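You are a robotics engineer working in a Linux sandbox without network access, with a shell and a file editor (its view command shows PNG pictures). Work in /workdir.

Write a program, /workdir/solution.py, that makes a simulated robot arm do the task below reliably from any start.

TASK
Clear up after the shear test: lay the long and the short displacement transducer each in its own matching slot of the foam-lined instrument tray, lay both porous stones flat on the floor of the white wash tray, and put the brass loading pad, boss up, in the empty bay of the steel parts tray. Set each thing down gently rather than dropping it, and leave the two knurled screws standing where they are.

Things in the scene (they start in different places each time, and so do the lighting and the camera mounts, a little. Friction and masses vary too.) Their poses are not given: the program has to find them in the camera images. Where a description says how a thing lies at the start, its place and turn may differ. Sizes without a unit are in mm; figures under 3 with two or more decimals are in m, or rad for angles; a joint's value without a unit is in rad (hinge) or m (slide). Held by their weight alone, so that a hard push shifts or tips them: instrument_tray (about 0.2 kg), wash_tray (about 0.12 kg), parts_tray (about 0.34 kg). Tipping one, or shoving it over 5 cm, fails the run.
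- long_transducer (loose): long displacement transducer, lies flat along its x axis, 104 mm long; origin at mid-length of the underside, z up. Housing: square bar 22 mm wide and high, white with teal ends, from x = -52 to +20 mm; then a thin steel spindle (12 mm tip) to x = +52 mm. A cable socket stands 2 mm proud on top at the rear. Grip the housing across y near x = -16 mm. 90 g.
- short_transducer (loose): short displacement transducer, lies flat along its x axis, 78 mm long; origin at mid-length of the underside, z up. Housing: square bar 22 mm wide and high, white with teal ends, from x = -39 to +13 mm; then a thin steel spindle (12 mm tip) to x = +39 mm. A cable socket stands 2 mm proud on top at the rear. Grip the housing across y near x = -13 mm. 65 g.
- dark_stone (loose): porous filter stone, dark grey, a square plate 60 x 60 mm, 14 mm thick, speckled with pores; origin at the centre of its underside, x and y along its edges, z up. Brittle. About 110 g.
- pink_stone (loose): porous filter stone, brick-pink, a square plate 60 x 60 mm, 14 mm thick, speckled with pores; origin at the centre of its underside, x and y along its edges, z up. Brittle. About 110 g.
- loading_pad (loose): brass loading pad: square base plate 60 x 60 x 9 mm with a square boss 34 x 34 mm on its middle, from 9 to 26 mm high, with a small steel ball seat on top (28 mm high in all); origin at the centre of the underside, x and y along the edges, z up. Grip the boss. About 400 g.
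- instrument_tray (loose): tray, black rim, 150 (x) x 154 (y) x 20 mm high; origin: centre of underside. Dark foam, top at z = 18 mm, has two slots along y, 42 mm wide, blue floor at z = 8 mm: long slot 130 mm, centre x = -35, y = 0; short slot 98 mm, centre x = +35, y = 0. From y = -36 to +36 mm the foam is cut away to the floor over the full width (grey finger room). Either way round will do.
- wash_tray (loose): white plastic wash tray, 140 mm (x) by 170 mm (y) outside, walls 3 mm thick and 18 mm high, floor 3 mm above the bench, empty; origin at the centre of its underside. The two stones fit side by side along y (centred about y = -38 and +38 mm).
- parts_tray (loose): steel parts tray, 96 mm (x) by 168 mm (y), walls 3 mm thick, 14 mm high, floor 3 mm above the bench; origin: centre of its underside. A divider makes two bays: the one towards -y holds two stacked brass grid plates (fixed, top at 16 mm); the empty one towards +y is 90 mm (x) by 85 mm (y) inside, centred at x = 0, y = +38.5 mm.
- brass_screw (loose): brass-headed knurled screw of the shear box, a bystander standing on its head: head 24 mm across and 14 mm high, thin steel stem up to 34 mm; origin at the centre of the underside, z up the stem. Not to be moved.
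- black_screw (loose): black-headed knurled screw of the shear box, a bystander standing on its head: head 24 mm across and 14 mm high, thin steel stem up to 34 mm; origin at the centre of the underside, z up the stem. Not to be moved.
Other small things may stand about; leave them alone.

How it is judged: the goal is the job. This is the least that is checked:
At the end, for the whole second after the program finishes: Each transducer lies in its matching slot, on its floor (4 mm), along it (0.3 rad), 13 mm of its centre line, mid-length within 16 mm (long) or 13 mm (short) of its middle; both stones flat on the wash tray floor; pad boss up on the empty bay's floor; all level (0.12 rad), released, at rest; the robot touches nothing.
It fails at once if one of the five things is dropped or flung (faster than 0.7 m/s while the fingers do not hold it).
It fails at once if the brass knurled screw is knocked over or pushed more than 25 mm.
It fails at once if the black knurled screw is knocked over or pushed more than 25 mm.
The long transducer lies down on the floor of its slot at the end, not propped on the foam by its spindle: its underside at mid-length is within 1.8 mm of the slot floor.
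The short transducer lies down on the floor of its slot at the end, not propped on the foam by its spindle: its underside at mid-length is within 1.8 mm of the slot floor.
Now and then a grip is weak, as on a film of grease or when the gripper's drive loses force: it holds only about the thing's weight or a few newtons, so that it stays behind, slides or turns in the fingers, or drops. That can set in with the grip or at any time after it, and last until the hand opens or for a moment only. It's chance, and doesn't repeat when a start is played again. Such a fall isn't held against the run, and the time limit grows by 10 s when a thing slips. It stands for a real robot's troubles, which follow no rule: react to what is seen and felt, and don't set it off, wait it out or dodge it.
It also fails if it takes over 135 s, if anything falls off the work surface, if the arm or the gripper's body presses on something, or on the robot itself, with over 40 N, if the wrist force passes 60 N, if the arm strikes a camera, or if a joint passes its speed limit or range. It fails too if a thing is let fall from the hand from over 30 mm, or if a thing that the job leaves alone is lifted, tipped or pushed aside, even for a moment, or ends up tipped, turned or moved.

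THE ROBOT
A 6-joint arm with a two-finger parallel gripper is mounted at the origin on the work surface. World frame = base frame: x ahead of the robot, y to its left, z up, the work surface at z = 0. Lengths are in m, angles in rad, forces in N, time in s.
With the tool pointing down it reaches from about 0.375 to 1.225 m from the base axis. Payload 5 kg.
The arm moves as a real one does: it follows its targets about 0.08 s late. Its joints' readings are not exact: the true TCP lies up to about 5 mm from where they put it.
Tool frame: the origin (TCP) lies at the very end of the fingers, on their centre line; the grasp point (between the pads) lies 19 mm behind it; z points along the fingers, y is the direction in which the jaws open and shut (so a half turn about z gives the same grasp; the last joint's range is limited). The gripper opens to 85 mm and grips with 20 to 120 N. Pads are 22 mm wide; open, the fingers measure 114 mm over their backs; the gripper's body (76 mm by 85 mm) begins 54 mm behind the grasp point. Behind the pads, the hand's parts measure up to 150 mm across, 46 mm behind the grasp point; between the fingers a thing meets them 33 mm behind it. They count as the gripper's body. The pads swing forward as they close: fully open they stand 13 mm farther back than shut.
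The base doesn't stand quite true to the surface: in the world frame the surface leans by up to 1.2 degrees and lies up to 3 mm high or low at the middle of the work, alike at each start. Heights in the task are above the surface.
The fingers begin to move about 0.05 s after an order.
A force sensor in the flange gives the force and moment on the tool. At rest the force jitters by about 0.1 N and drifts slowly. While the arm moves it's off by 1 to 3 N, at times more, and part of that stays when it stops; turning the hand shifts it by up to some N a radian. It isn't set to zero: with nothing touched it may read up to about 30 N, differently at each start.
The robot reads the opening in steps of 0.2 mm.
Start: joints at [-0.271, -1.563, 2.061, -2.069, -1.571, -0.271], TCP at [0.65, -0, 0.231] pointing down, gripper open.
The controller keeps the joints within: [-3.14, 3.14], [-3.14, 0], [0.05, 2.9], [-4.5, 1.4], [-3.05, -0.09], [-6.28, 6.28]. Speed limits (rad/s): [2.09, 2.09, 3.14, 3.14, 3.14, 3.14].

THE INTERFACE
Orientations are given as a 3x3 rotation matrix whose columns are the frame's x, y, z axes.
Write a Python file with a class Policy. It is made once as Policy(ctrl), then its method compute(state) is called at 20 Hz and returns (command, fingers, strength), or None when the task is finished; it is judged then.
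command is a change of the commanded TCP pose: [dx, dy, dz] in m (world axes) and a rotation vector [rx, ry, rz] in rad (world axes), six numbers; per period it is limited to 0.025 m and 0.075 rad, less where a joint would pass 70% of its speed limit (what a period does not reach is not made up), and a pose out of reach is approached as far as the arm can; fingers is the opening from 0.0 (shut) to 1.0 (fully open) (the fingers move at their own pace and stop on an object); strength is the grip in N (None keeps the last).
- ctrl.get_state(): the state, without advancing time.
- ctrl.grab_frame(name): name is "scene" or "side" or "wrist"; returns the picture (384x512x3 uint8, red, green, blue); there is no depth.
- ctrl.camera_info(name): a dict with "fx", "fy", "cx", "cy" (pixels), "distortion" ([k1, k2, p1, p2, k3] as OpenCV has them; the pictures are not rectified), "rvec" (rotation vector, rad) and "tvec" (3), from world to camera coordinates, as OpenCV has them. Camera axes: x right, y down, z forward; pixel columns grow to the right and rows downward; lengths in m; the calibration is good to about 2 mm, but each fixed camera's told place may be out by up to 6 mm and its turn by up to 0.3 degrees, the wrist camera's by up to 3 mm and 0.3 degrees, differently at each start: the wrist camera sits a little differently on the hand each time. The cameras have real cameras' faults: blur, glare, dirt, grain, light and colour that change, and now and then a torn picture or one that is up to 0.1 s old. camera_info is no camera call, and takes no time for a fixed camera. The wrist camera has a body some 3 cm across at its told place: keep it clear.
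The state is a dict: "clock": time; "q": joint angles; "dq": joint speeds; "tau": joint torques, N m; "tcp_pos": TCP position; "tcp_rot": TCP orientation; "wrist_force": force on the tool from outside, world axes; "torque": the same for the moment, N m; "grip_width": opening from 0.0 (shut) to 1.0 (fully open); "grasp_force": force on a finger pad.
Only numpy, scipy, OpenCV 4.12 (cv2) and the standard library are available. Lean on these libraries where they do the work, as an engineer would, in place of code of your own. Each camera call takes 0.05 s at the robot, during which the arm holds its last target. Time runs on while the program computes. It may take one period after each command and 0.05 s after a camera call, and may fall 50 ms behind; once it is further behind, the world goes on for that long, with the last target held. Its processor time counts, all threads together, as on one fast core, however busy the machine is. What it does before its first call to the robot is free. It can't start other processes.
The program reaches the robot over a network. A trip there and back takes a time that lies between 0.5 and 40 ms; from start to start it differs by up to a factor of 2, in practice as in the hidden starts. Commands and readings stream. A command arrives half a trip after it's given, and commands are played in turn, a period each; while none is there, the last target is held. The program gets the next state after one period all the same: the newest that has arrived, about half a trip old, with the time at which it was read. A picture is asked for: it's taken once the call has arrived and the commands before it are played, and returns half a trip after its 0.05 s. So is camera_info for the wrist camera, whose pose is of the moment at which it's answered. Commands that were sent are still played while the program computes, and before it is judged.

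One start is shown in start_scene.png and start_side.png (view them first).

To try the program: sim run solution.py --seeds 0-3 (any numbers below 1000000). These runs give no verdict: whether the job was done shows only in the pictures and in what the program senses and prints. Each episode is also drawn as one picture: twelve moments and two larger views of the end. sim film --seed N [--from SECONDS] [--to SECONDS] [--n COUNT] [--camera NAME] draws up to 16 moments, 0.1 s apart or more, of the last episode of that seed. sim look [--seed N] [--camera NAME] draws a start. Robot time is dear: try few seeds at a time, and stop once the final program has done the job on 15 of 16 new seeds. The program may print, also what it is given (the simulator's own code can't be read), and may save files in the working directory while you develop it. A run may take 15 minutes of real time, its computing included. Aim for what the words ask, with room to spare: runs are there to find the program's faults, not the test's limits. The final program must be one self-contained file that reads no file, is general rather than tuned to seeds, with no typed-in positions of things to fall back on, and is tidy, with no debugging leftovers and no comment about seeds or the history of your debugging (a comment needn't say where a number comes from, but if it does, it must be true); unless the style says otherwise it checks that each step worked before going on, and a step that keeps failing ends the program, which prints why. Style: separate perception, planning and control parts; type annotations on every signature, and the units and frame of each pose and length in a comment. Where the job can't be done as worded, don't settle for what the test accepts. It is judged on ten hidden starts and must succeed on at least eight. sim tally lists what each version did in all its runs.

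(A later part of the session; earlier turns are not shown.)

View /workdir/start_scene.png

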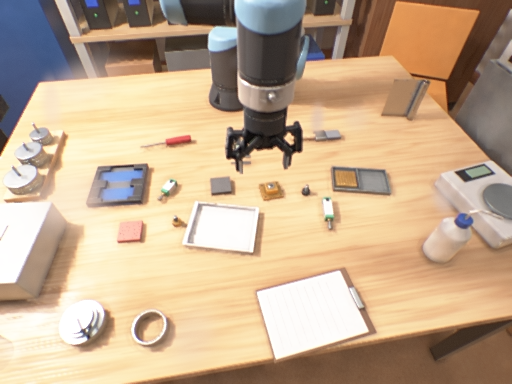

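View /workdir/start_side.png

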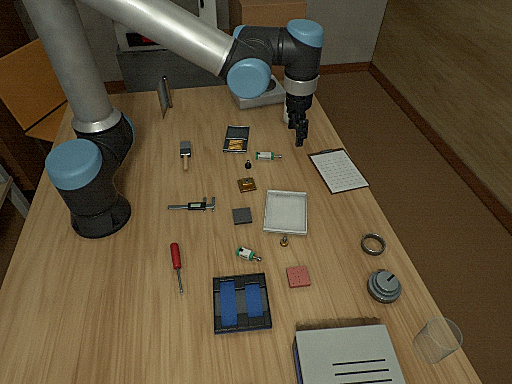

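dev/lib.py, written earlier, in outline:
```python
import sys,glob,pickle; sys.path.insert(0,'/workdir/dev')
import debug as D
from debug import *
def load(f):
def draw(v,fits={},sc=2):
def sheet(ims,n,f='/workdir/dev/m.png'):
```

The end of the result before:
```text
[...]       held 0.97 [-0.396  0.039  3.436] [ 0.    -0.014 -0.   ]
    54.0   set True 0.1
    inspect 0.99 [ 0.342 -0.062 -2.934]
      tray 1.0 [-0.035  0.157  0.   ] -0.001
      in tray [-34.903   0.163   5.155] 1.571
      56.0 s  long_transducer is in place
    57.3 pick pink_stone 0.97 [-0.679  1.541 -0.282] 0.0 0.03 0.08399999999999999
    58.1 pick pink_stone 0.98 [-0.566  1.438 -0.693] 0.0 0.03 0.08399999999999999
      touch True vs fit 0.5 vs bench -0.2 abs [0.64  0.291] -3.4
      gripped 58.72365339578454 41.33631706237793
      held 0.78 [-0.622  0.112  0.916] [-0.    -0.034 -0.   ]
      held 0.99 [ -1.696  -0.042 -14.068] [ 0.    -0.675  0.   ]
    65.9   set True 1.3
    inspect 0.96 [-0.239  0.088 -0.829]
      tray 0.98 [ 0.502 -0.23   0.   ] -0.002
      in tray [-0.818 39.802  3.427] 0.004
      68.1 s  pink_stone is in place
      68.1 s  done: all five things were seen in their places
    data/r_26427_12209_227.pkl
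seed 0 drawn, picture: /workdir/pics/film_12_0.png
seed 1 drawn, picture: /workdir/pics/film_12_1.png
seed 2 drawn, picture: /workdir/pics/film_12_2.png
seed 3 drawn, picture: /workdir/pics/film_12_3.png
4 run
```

```bash
cd /workdir; cat > dev/t4.py <<'E'
from lib import *
D.dbg=lambda *a:0
out=[]
for f in ['data/r_26431_12205_174.pkl','data/r_26429_12206_536.pkl','data/r_26427_12209_227.pkl']:
    R,V=load(f);S=[r[1] for r in R if r[0]=='state'];F=np.array([s['wrist_force'] for s in S]);t=np.array([s['clock'] for s in S])
    from scipy.ndimage import median_filter
    d=np.linalg.norm(F-median_filter(F,(21,1)),axis=1)
    print([(round(float(t[i]),1),int(d[i]),int(S[i]['grasp_force'])) for i in range(1,len(t)-1) if d[i]>7 and d[i]>=d[i-1] and d[i]>=d[i+1]])
    if '536' not in f: out+=[draw(v,sc=1) for v in V if v.w<.07]
sheet(out,4)
trace(R,40.9,42.8);trace(R,60.3,66,3)
E
python3 dev/t4.py
```

View /workdir/dev/m.png

View /workdir/pics/film_12_0.png

```text
[(14.0, 13, 6), (21.2, 15, 71), (27.6, 42, 19), (28.4, 13, 37), (28.6, 9, 40), (33.0, 25, 45), (39.6, 69, 31), (45.0, 27, 42), (51.4, 63, 30), (52.2, 17, 37), (52.4, 13, 39), (56.3, 24, 45), (62.4, 36, 16), (68.8, 34, 43)]
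[(14.2, 50, 22), (15.1, 8, 38), (19.2, 16, 44), (25.2, 65, 29), (30.9, 15, 41), (37.5, 49, 22), (38.3, 12, 37), (38.4, 9, 40), (38.5, 9, 40), (38.6, 8, 40), (42.7, 26, 45), (48.7, 48, 22), (55.1, 22, 42), (61.5, 14, 6), (67.8, 11, 71)]
[(14.6, 26, 12), (15.3, 9, 37), (15.5, 7, 41), (15.7, 7, 41), (19.1, 17, 45), (25.1, 75, 34), (30.7, 19, 41), (36.7, 23, 11), (37.5, 13, 68), (42.4, 18, 72), (48.8, 48, 22), (54.0, 30, 43), (60.4, 40, 18), (61.2, 9, 38), (61.5, 7, 41), (65.9, 29, 46)]
40.94 z 61.1 tgt 61.0 F [ 4.7  0.  -2.9] M [ 0.04 -0.04 -0.04] w 31.9/0 g 69.8
40.99 z 60.9 tgt 58.3 F [ 4.8 -0.5 -1.7] M [ 0.04 -0.04 -0.03] w 31.9/0 g 69.8
41.04 z 59.4 tgt 53.9 F [ 4.8 -0.8 -1.6] M [ 0.02 -0.06 -0.04] w 31.9/0 g 69.8
41.09 z 56.1 tgt 49.5 F [ 4.5 -0.2 -2.2] M [ 0.01 -0.06 -0.04] w 31.9/0 g 69.8
41.14 z 52.0 tgt 46.8 F [ 5.3 -1.1 -2.9] M [ 0.01 -0.05 -0.04] w 31.9/0 g 69.8
41.19 z 48.5 tgt 46.4 F [ 5.7 -0.5 -4.5] M [ 0.04 -0.04 -0.04] w 31.9/0 g 69.8
41.24 z 46.6 tgt 46.4 F [ 5.  -0.4 -3.6] M [ 0.06 -0.03 -0.04] w 31.9/0 g 69.8
41.29 z 46.1 tgt 46.4 F [ 5.5 -0.7 -3.2] M [ 0.03 -0.06 -0.04] w 31.9/0 g 69.8
41.34 z 46.0 tgt 46.4 F [ 5.3 -0.9 -3. ] M [ 0.03 -0.07 -0.04] w 31.9/0 g 69.8
41.39 z 46.1 tgt 46.0 F [ 5.6 -0.7 -3. ] M [ 0.03 -0.06 -0.03] w 31.9/0 g 69.8
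41.44 z 45.8 tgt 43.4 F [ 5.  -0.7 -2. ] M [ 0.05 -0.05 -0.05] w 31.9/0 g 69.8
41.49 z 44.4 tgt 39.2 F [ 4.7 -1.  -1.6] M [ 0.02 -0.06 -0.03] w 31.9/0 g 69.8
41.54 z 41.3 tgt 34.9 F [ 4.9  0.1 -2.5] M [ 0.01 -0.07 -0.05] w 31.9/0 g 69.8
41.59 z 37.2 tgt 30.6 F [ 5.5 -0.  -2.7] M [ 0.03 -0.05 -0.03] w 31.9/0 g 69.8
41.64 z 33.0 tgt 26.4 F [ 4.8 -0.9 -2.5] M [ 0.03 -0.05 -0.04] w 31.9/0 g 69.8
41.69 z 28.8 tgt 23.8 F [ 4.4 -1.2 -3.9] M [ 0.01 -0.05 -0.04] w 31.9/0 g 69.8
41.74 z 25.4 tgt 23.4 F [ 4.6 -1.3 -4.6] M [ 0.03 -0.03 -0.05] w 31.9/0 g 69.8
41.79 z 23.6 tgt 23.4 F [ 5.1 -0.9 -4. ] M [ 0.03 -0.04 -0.04] w 31.9/0 g 69.8
41.84 z 23.1 tgt 23.4 F [ 5.1 -0.9 -3. ] M [ 0.04 -0.05 -0.03] w 31.9/0 g 69.8
41.89 z 23.1 tgt 23.4 F [ 5.2 -0.9 -2.3] M [ 0.03 -0.07 -0.04] w 31.9/0 g 69.8
41.94 z 23.1 tgt 22.8 F [ 5.1 -0.6 -2.1] M [ 0.03 -0.05 -0.04] w 31.9/0 g 69.8
41.99 z 22.8 tgt 22.2 F [ 5.  -0.8 -2.2] M [ 0.03 -0.05 -0.03] w 31.9/0 g 69.8
42.04 z 22.3 tgt 21.6 F [ 5.3 -1.  -2.7] M [ 0.03 -0.05 -0.03] w 31.9/0 g 69.8
42.09 z 21.8 tgt 21.0 F [ 5.4 -0.9 -3.2] M [ 0.02 -0.04 -0.05] w 31.9/0 g 69.8
42.14 z 21.1 tgt 20.4 F [ 5.1 -1.1 -3.1] M [ 0.04 -0.05 -0.06] w 31.9/0 g 69.8
42.19 z 20.5 tgt 19.8 F [ 4.7 -1.1 -2.9] M [ 0.03 -0.05 -0.03] w 31.9/0 g 69.8
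42.24 z 19.9 tgt 19.2 F [ 5.  -0.9 -3.3] M [ 0.02 -0.06 -0.04] w 31.9/0 g 69.8
42.29 z 19.3 tgt 18.6 F [ 5.  -0.6 -3.1] M [ 0.03 -0.04 -0.04] w 31.9/0 g 69.8
42.34 z 18.7 tgt 18.0 F [ 5.  -0.4 -3.2] M [ 0.04 -0.06 -0.06] w 31.9/0 g 69.8
42.39 z 18.2 tgt 17.4 F [ 2.9  3.  13.4] M [ 0.87  0.52 -0.05] w 31.9/0 g 71.7
42.44 z 18.2 tgt 18.7 F [ 2.9  2.8 16.3] M [ 1.04  0.53 -0.04] w 31.9/0 g 72.1
42.49 z 18.5 tgt 18.7 F [ 5.  -0.6 -1.8] M [-0.   -0.1  -0.04] w 31.9/44 g 69.9
42.54 z 18.6 tgt 18.7 F [ 5.1 -0.2  0.9] M [ 0.04 -0.05 -0.05] w 36.6/44 g 0.0
42.59 z 18.7 tgt 18.7 F [ 5.2 -0.   0.6] M [ 0.02 -0.04 -0.04] w 43.2/44 g 0.0
42.64 z 18.7 tgt 19.0 F [ 5.2 -0.2  0.5] M [ 0.02 -0.05 -0.04] w 43.9/44 g 0.0
42.69 z 18.9 tgt 21.0 F [ 4.7 -0.1 -0.1] M [ 0.05 -0.05 -0.05] w 43.9/44 g 0.0
42.74 z 20.1 tgt 25.5 F [ 5.4 -0.2 -1.2] M [ 0.02 -0.05 -0.03] w 43.9/44 g 0.0
42.79 z 23.2 tgt 32.1 F [ 5.4 -1.1 -0.9] M [ 0.03 -0.04 -0.03] w 43.9/44 g 0.0
60.30 z -16.7 tgt -17.7 F [ 5.1 -0.3  0.7] M [-0.01  0.01 -0.04] w 84.1/84 g 0.4
60.45 z -16.8 tgt -16.3 F [ 0.9 -1.9  5.1] M [-0.41  1.2  -0.05] w 84.1/84 g 2.1
60.60 z -11.7 tgt -6.4 F [ 5.3  0.2 -0.8] M [ 0.   -0.04 -0.05] w 84.1/84 g 0.0
60.75 z -5.9 tgt -6.0 F [ 5.4 -0.3  0.7] M [ 0.02 -0.06 -0.05] w 84.1/84 g 0.0
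60.90 z -5.9 tgt -6.0 F [ 4.9 -0.6  0.7] M [ 0.02 -0.06 -0.03] w 79.6/68 g 0.0
61.05 z -6.0 tgt -6.0 F [ 5.  -0.4  0.7] M [ 0.01 -0.04 -0.05] w 64.1/62 g 0.0
61.20 z -5.7 tgt -6.0 F [ 1.8 -0.8  9.6] M [-0.03  1.01 -0.07] w 58.7/56 g 38.0
61.35 z -5.7 tgt -6.0 F [ 3.3 -0.9  7.3] M [-0.1   0.65 -0.05] w 58.7/0 g 41.3
61.50 z -5.7 tgt -6.0 F [ 3.5 -0.7  7.5] M [-0.11  0.65 -0.05] w 58.7/0 g 41.3
61.65 z -4.1 tgt 1.9 F [ 5.1 -0.3 -1.5] M [ 0.01 -0.04 -0.05] w 58.5/0 g 43.2
61.80 z 8.2 tgt 15.7 F [ 4.7 -0.2 -1.1] M [ 0.02 -0.04 -0.03] w 58.5/0 g 43.2
61.95 z 22.2 tgt 29.6 F [ 5.5 -0.8 -0.8] M [ 0.01 -0.05 -0.05] w 58.5/0 g 43.2
62.10 z 35.9 tgt 41.6 F [ 5.1 -0.8 -0.6] M [-0.01 -0.03 -0.05] w 58.5/0 g 43.2
62.25 z 42.1 tgt 42.0 F [ 5.4 -0.6 -0.8] M [ 0.02 -0.05 -0.04] w 58.5/0 g 43.2
62.47 z 41.9 tgt 42.0 F [ 4.7 -0.1 -0.8] M [ 0.07  0.02 -0.03] w 58.5/0 g 43.2
62.62 z 42.0 tgt 42.4 F [ 3.2  1.1 -0.6] M [ 0.26  0.15 -0.03] w 58.5/0 g 43.2
62.77 z 42.6 tgt 43.0 F [ 6.   1.9 -1.5] M [ 0.2  -0.12 -0.03] w 58.5/0 g 43.2
62.92 z 43.2 tgt 43.6 F [ 7.6  0.4 -0.4] M [ 0.04 -0.18 -0.04] w 58.5/0 g 43.2
63.07 z 43.7 tgt 44.1 F [ 4.8 -0.6 -0.8] M [ 0.03 -0.11 -0.04] w 58.5/0 g 43.2
63.22 z 44.2 tgt 44.5 F [ 5.5  0.8 -0.2] M [ 0.03 -0.09 -0.05] w 58.5/0 g 43.2
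63.37 z 44.6 tgt 44.9 F [ 5.7  0.1 -0.7] M [ 0.01 -0.08 -0.04] w 58.5/0 g 43.2
63.52 z 45.0 tgt 45.3 F [ 5.5  0.4 -0.7] M [ 0.01 -0.08 -0.05] w 58.5/0 g 43.2
63.67 z 45.4 tgt 45.6 F [ 5.4 -0.4 -1.5] M [ 0.02 -0.06 -0.05] w 58.5/0 g 43.2
63.82 z 45.7 tgt 45.9 F [ 5.7  0.4 -0.3] M [-0.07 -0.04 -0.05] w 58.5/0 g 43.2
63.97 z 45.9 tgt 46.0 F [ 3.9 -2.  -0.3] M [-0.27  0.05 -0.05] w 58.5/0 g 43.2
64.12 z 45.9 tgt 46.0 F [ 5.8 -0.8 -0.8] M [-0.05 -0.02 -0.03] w 58.5/0 g 43.2
64.33 z 45.9 tgt 45.7 F [ 5.9 -0.  -0.4] M [ 0.03 -0.05 -0.06] w 58.5/0 g 43.2
64.48 z 40.9 tgt 34.1 F [ 5.5 -0.7 -0. ] M [ 0.03 -0.07 -0.04] w 58.5/0 g 43.2
64.63 z 31.4 tgt 31.0 F [ 5.8 -0.4 -1.3] M [ 0.04 -0.03 -0.03] w 58.5/0 g 43.2
64.78 z 30.9 tgt 30.7 F [ 5.  -0.5 -0.6] M [ 0.02 -0.05 -0.04] w 58.5/0 g 43.2
64.93 z 26.1 tgt 19.5 F [5.  0.2 0.1] M [ 0.02 -0.06 -0.04] w 58.5/0 g 43.2
65.08 z 13.5 tgt 8.4 F [ 4.8 -0.8 -1. ] M [ 0.02 -0.07 -0.05] w 58.5/0 g 43.2
65.23 z 7.9 tgt 8.0 F [ 5.1 -0.6 -1.1] M [ 0.02 -0.05 -0.03] w 58.5/0 g 43.2
65.38 z 7.6 tgt 6.8 F [ 5.  -0.6 -0.7] M [ 0.02 -0.06 -0.04] w 58.5/0 g 43.2
65.53 z 5.9 tgt 5.0 F [ 4.9 -0.3 -1. ] M [ 0.03 -0.03 -0.05] w 58.5/0 g 43.2
65.68 z 4.1 tgt 3.2 F [ 5.7 -0.1 -0.5] M [ 0.04 -0.05 -0.04] w 58.5/0 g 43.2
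65.83 z 2.3 tgt 1.4 F [ 5.7 -0.2 -0.4] M [ 0.03 -0.05 -0.05] w 58.5/0 g 43.2
65.98 z 2.3 tgt 2.3 F [ 6.1 -0.8 -0.1] M [-0.01 -0.11 -0.04] w 58.5/70 g 43.2
```

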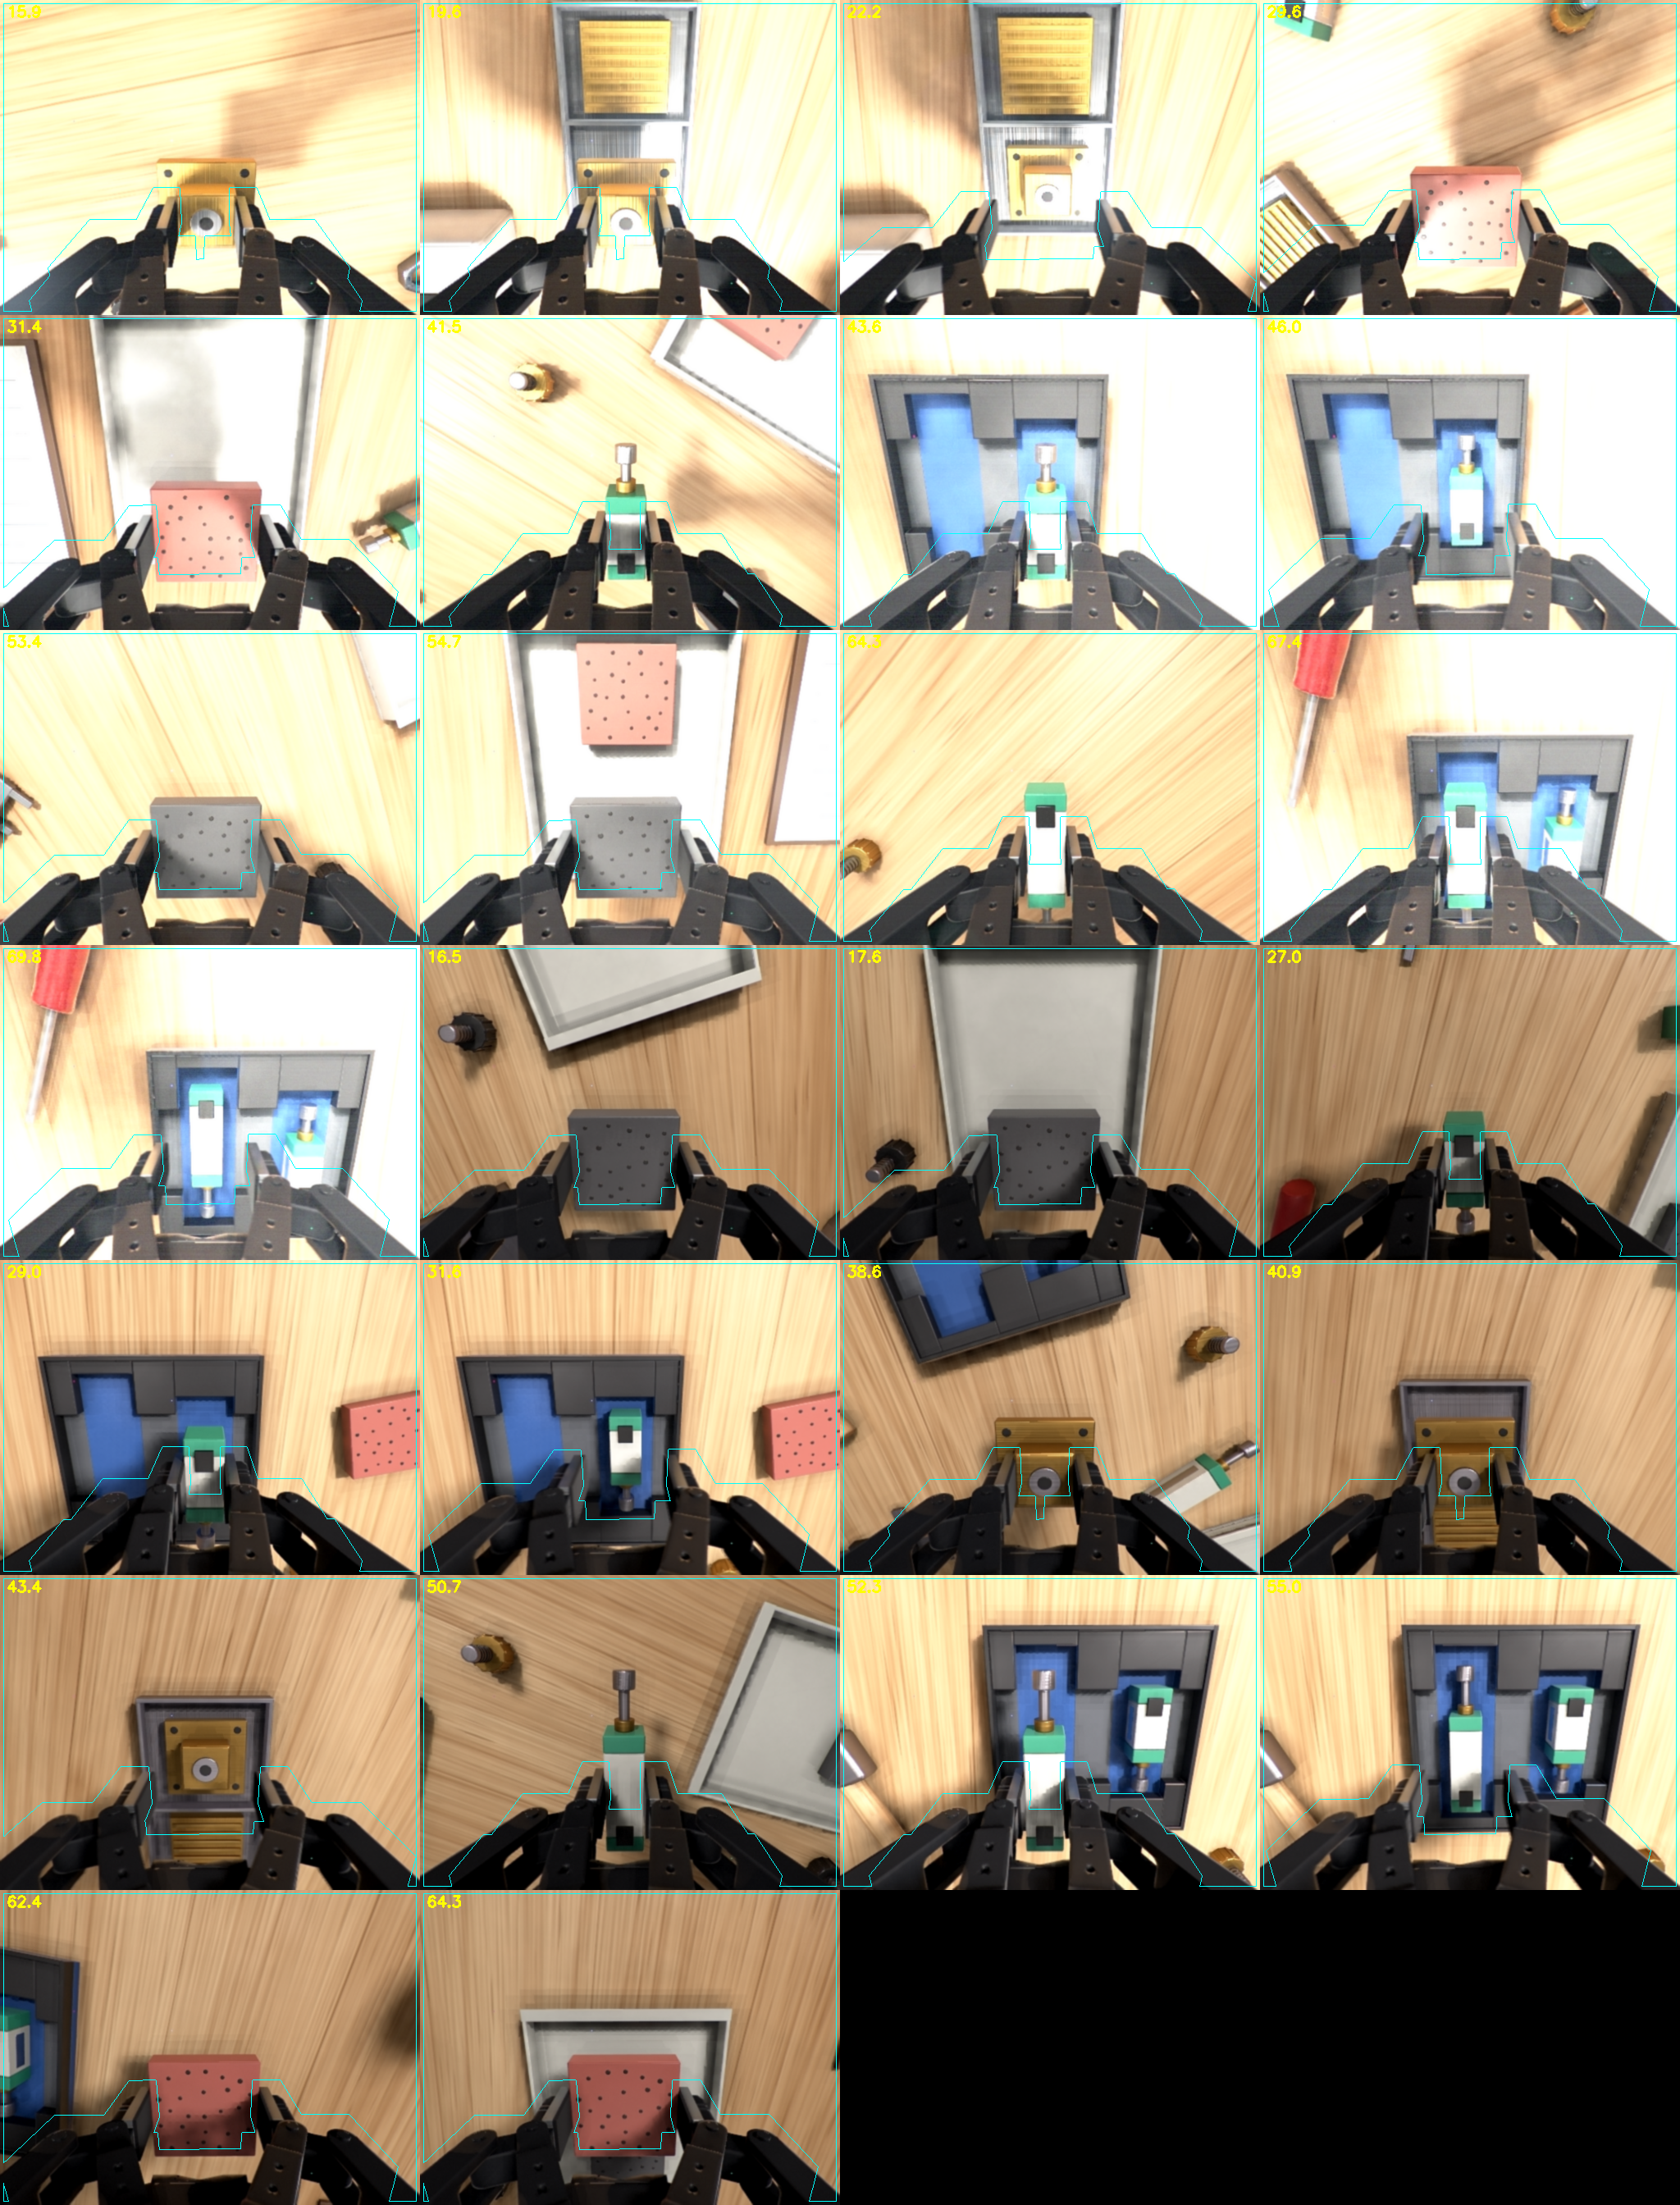

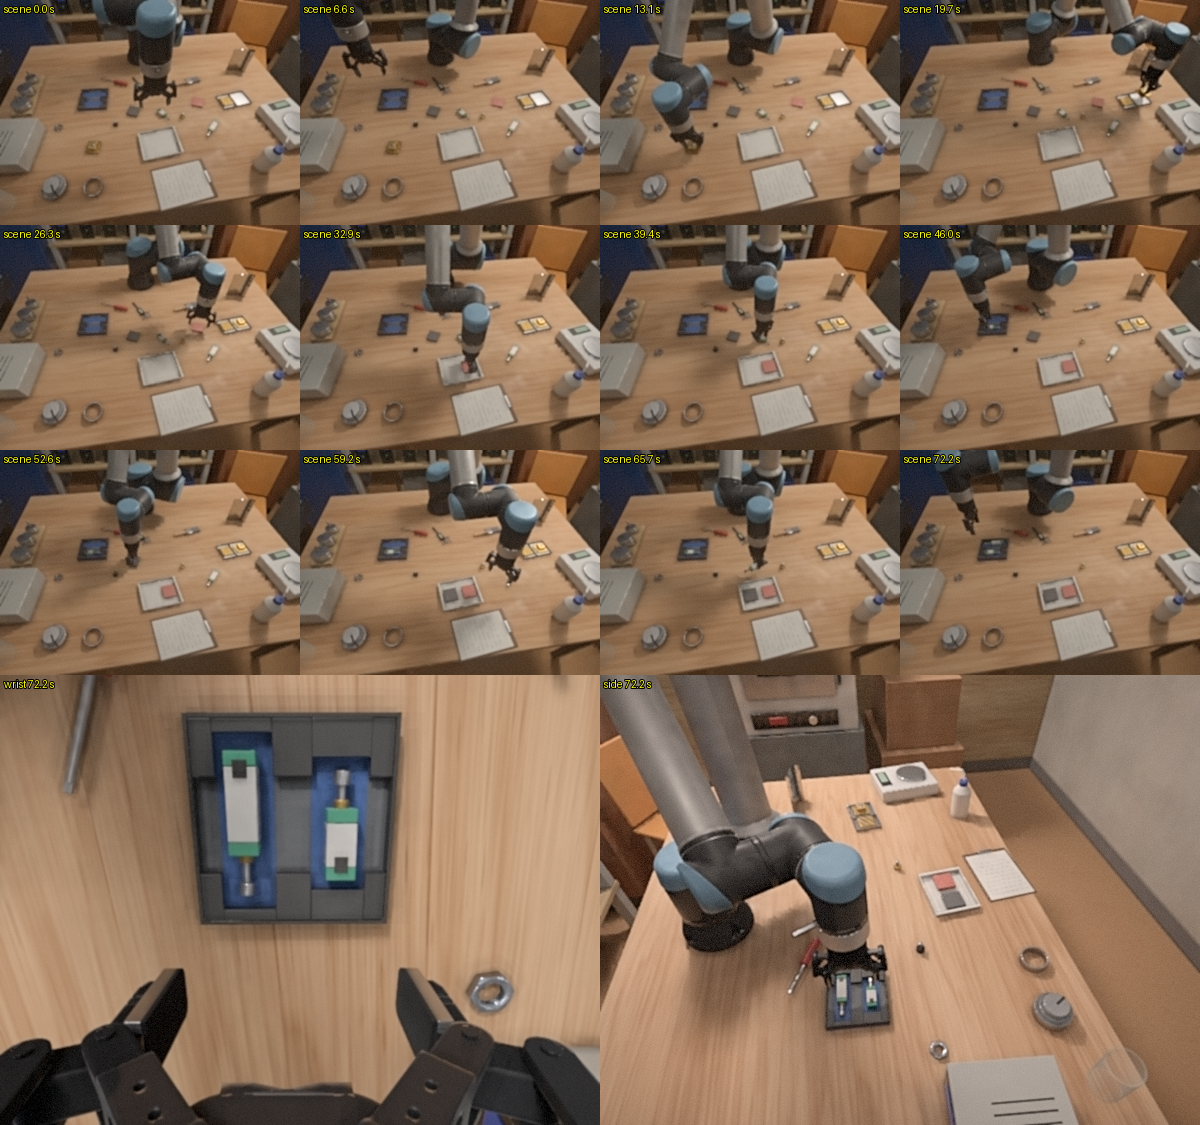

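```bash
cd /workdir; cat > dev/t5.py <<'E'
from lib import *
R,V=load(sys.argv[1]);S=Scene(V[:6])
c=ColourMap(V[:6],Bench(),.011,WORK_AREA).classes
ims=[draw(v,S.poses,sc=1) for v in V[:6]]+[cv2.putText(cv2.cvtColor(np.uint8(cv2.resize(c[n],(512,384))*255),cv2.COLOR_GRAY2RGB),n,(5,20),0,.7,(255,0,0),2) for n in COLOURS]
sheet(ims,3)
E
python3 dev/t5.py data/r_26431_12205_174.pkl; for s in $(seq 11 34); do sim look --seed $s --camera wrist; done | cut -d' ' -f2 > dev/l.txt; python3 -c "
import cv2,numpy as np
im=[cv2.resize(cv2.imread(f.strip()),(340,255),interpolation=cv2.INTER_AREA) for f in open('dev/l.txt')]
cv2.imwrite('dev/z.png',np.vstack([np.hstack(im[i:i+6]) for i in range(0,24,6)]))"
```

View /workdir/dev/m.png

View /workdir/dev/z.png

```text
  find instrument_tray [(1.48, 0.5, 0.364, -0.293, -0.06), (1.37, 0.5, 0.363, -0.294, 3.08)]
  find wash_tray [(1.7, 0.87, 0.68, 0.023, 0.1)]
  find parts_tray [(1.71, 0.79, 0.464, 0.47, 0.14), (1.53, 0.79, 0.464, 0.471, -3.0)]
  find long_transducer [(1.57, 0.62, 0.633, 0.286, -0.76), (1.36, 0.62, 0.609, 0.309, 2.37)]
  find short_transducer [(1.48, 0.54, 0.52, 0.068, 0.61), (1.26, 0.54, 0.498, 0.053, -2.53)]
  find pink_stone [(1.63, 0.81, 0.458, 0.268, 1.18)]
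  find loading_pad [(1.75, 0.79, 0.661, -0.279, 1.38)]
  find dark_stone [(1.23, 0.4, 0.475, -0.084, 2.74), (1.23, 0.4, 0.475, -0.084, 1.17)]
  find black_screw [(1.36, 0.4, 0.548, -0.177, -0.2), (1.22, 0.42, 0.269, -0.113, -0.2)]
  find brass_screw [(1.37, 0.44, 0.543, 0.162, -0.2), (1.22, 0.42, 0.269, -0.113, -0.2)]
Bench(height=np.float64(-0.00898176533938574), slope=array([ 0.013, -0.011])) [-0.2  0.4 -4.2 -0.2  0.3  1.6  0.   1.5 -1.1 -0.6]
```

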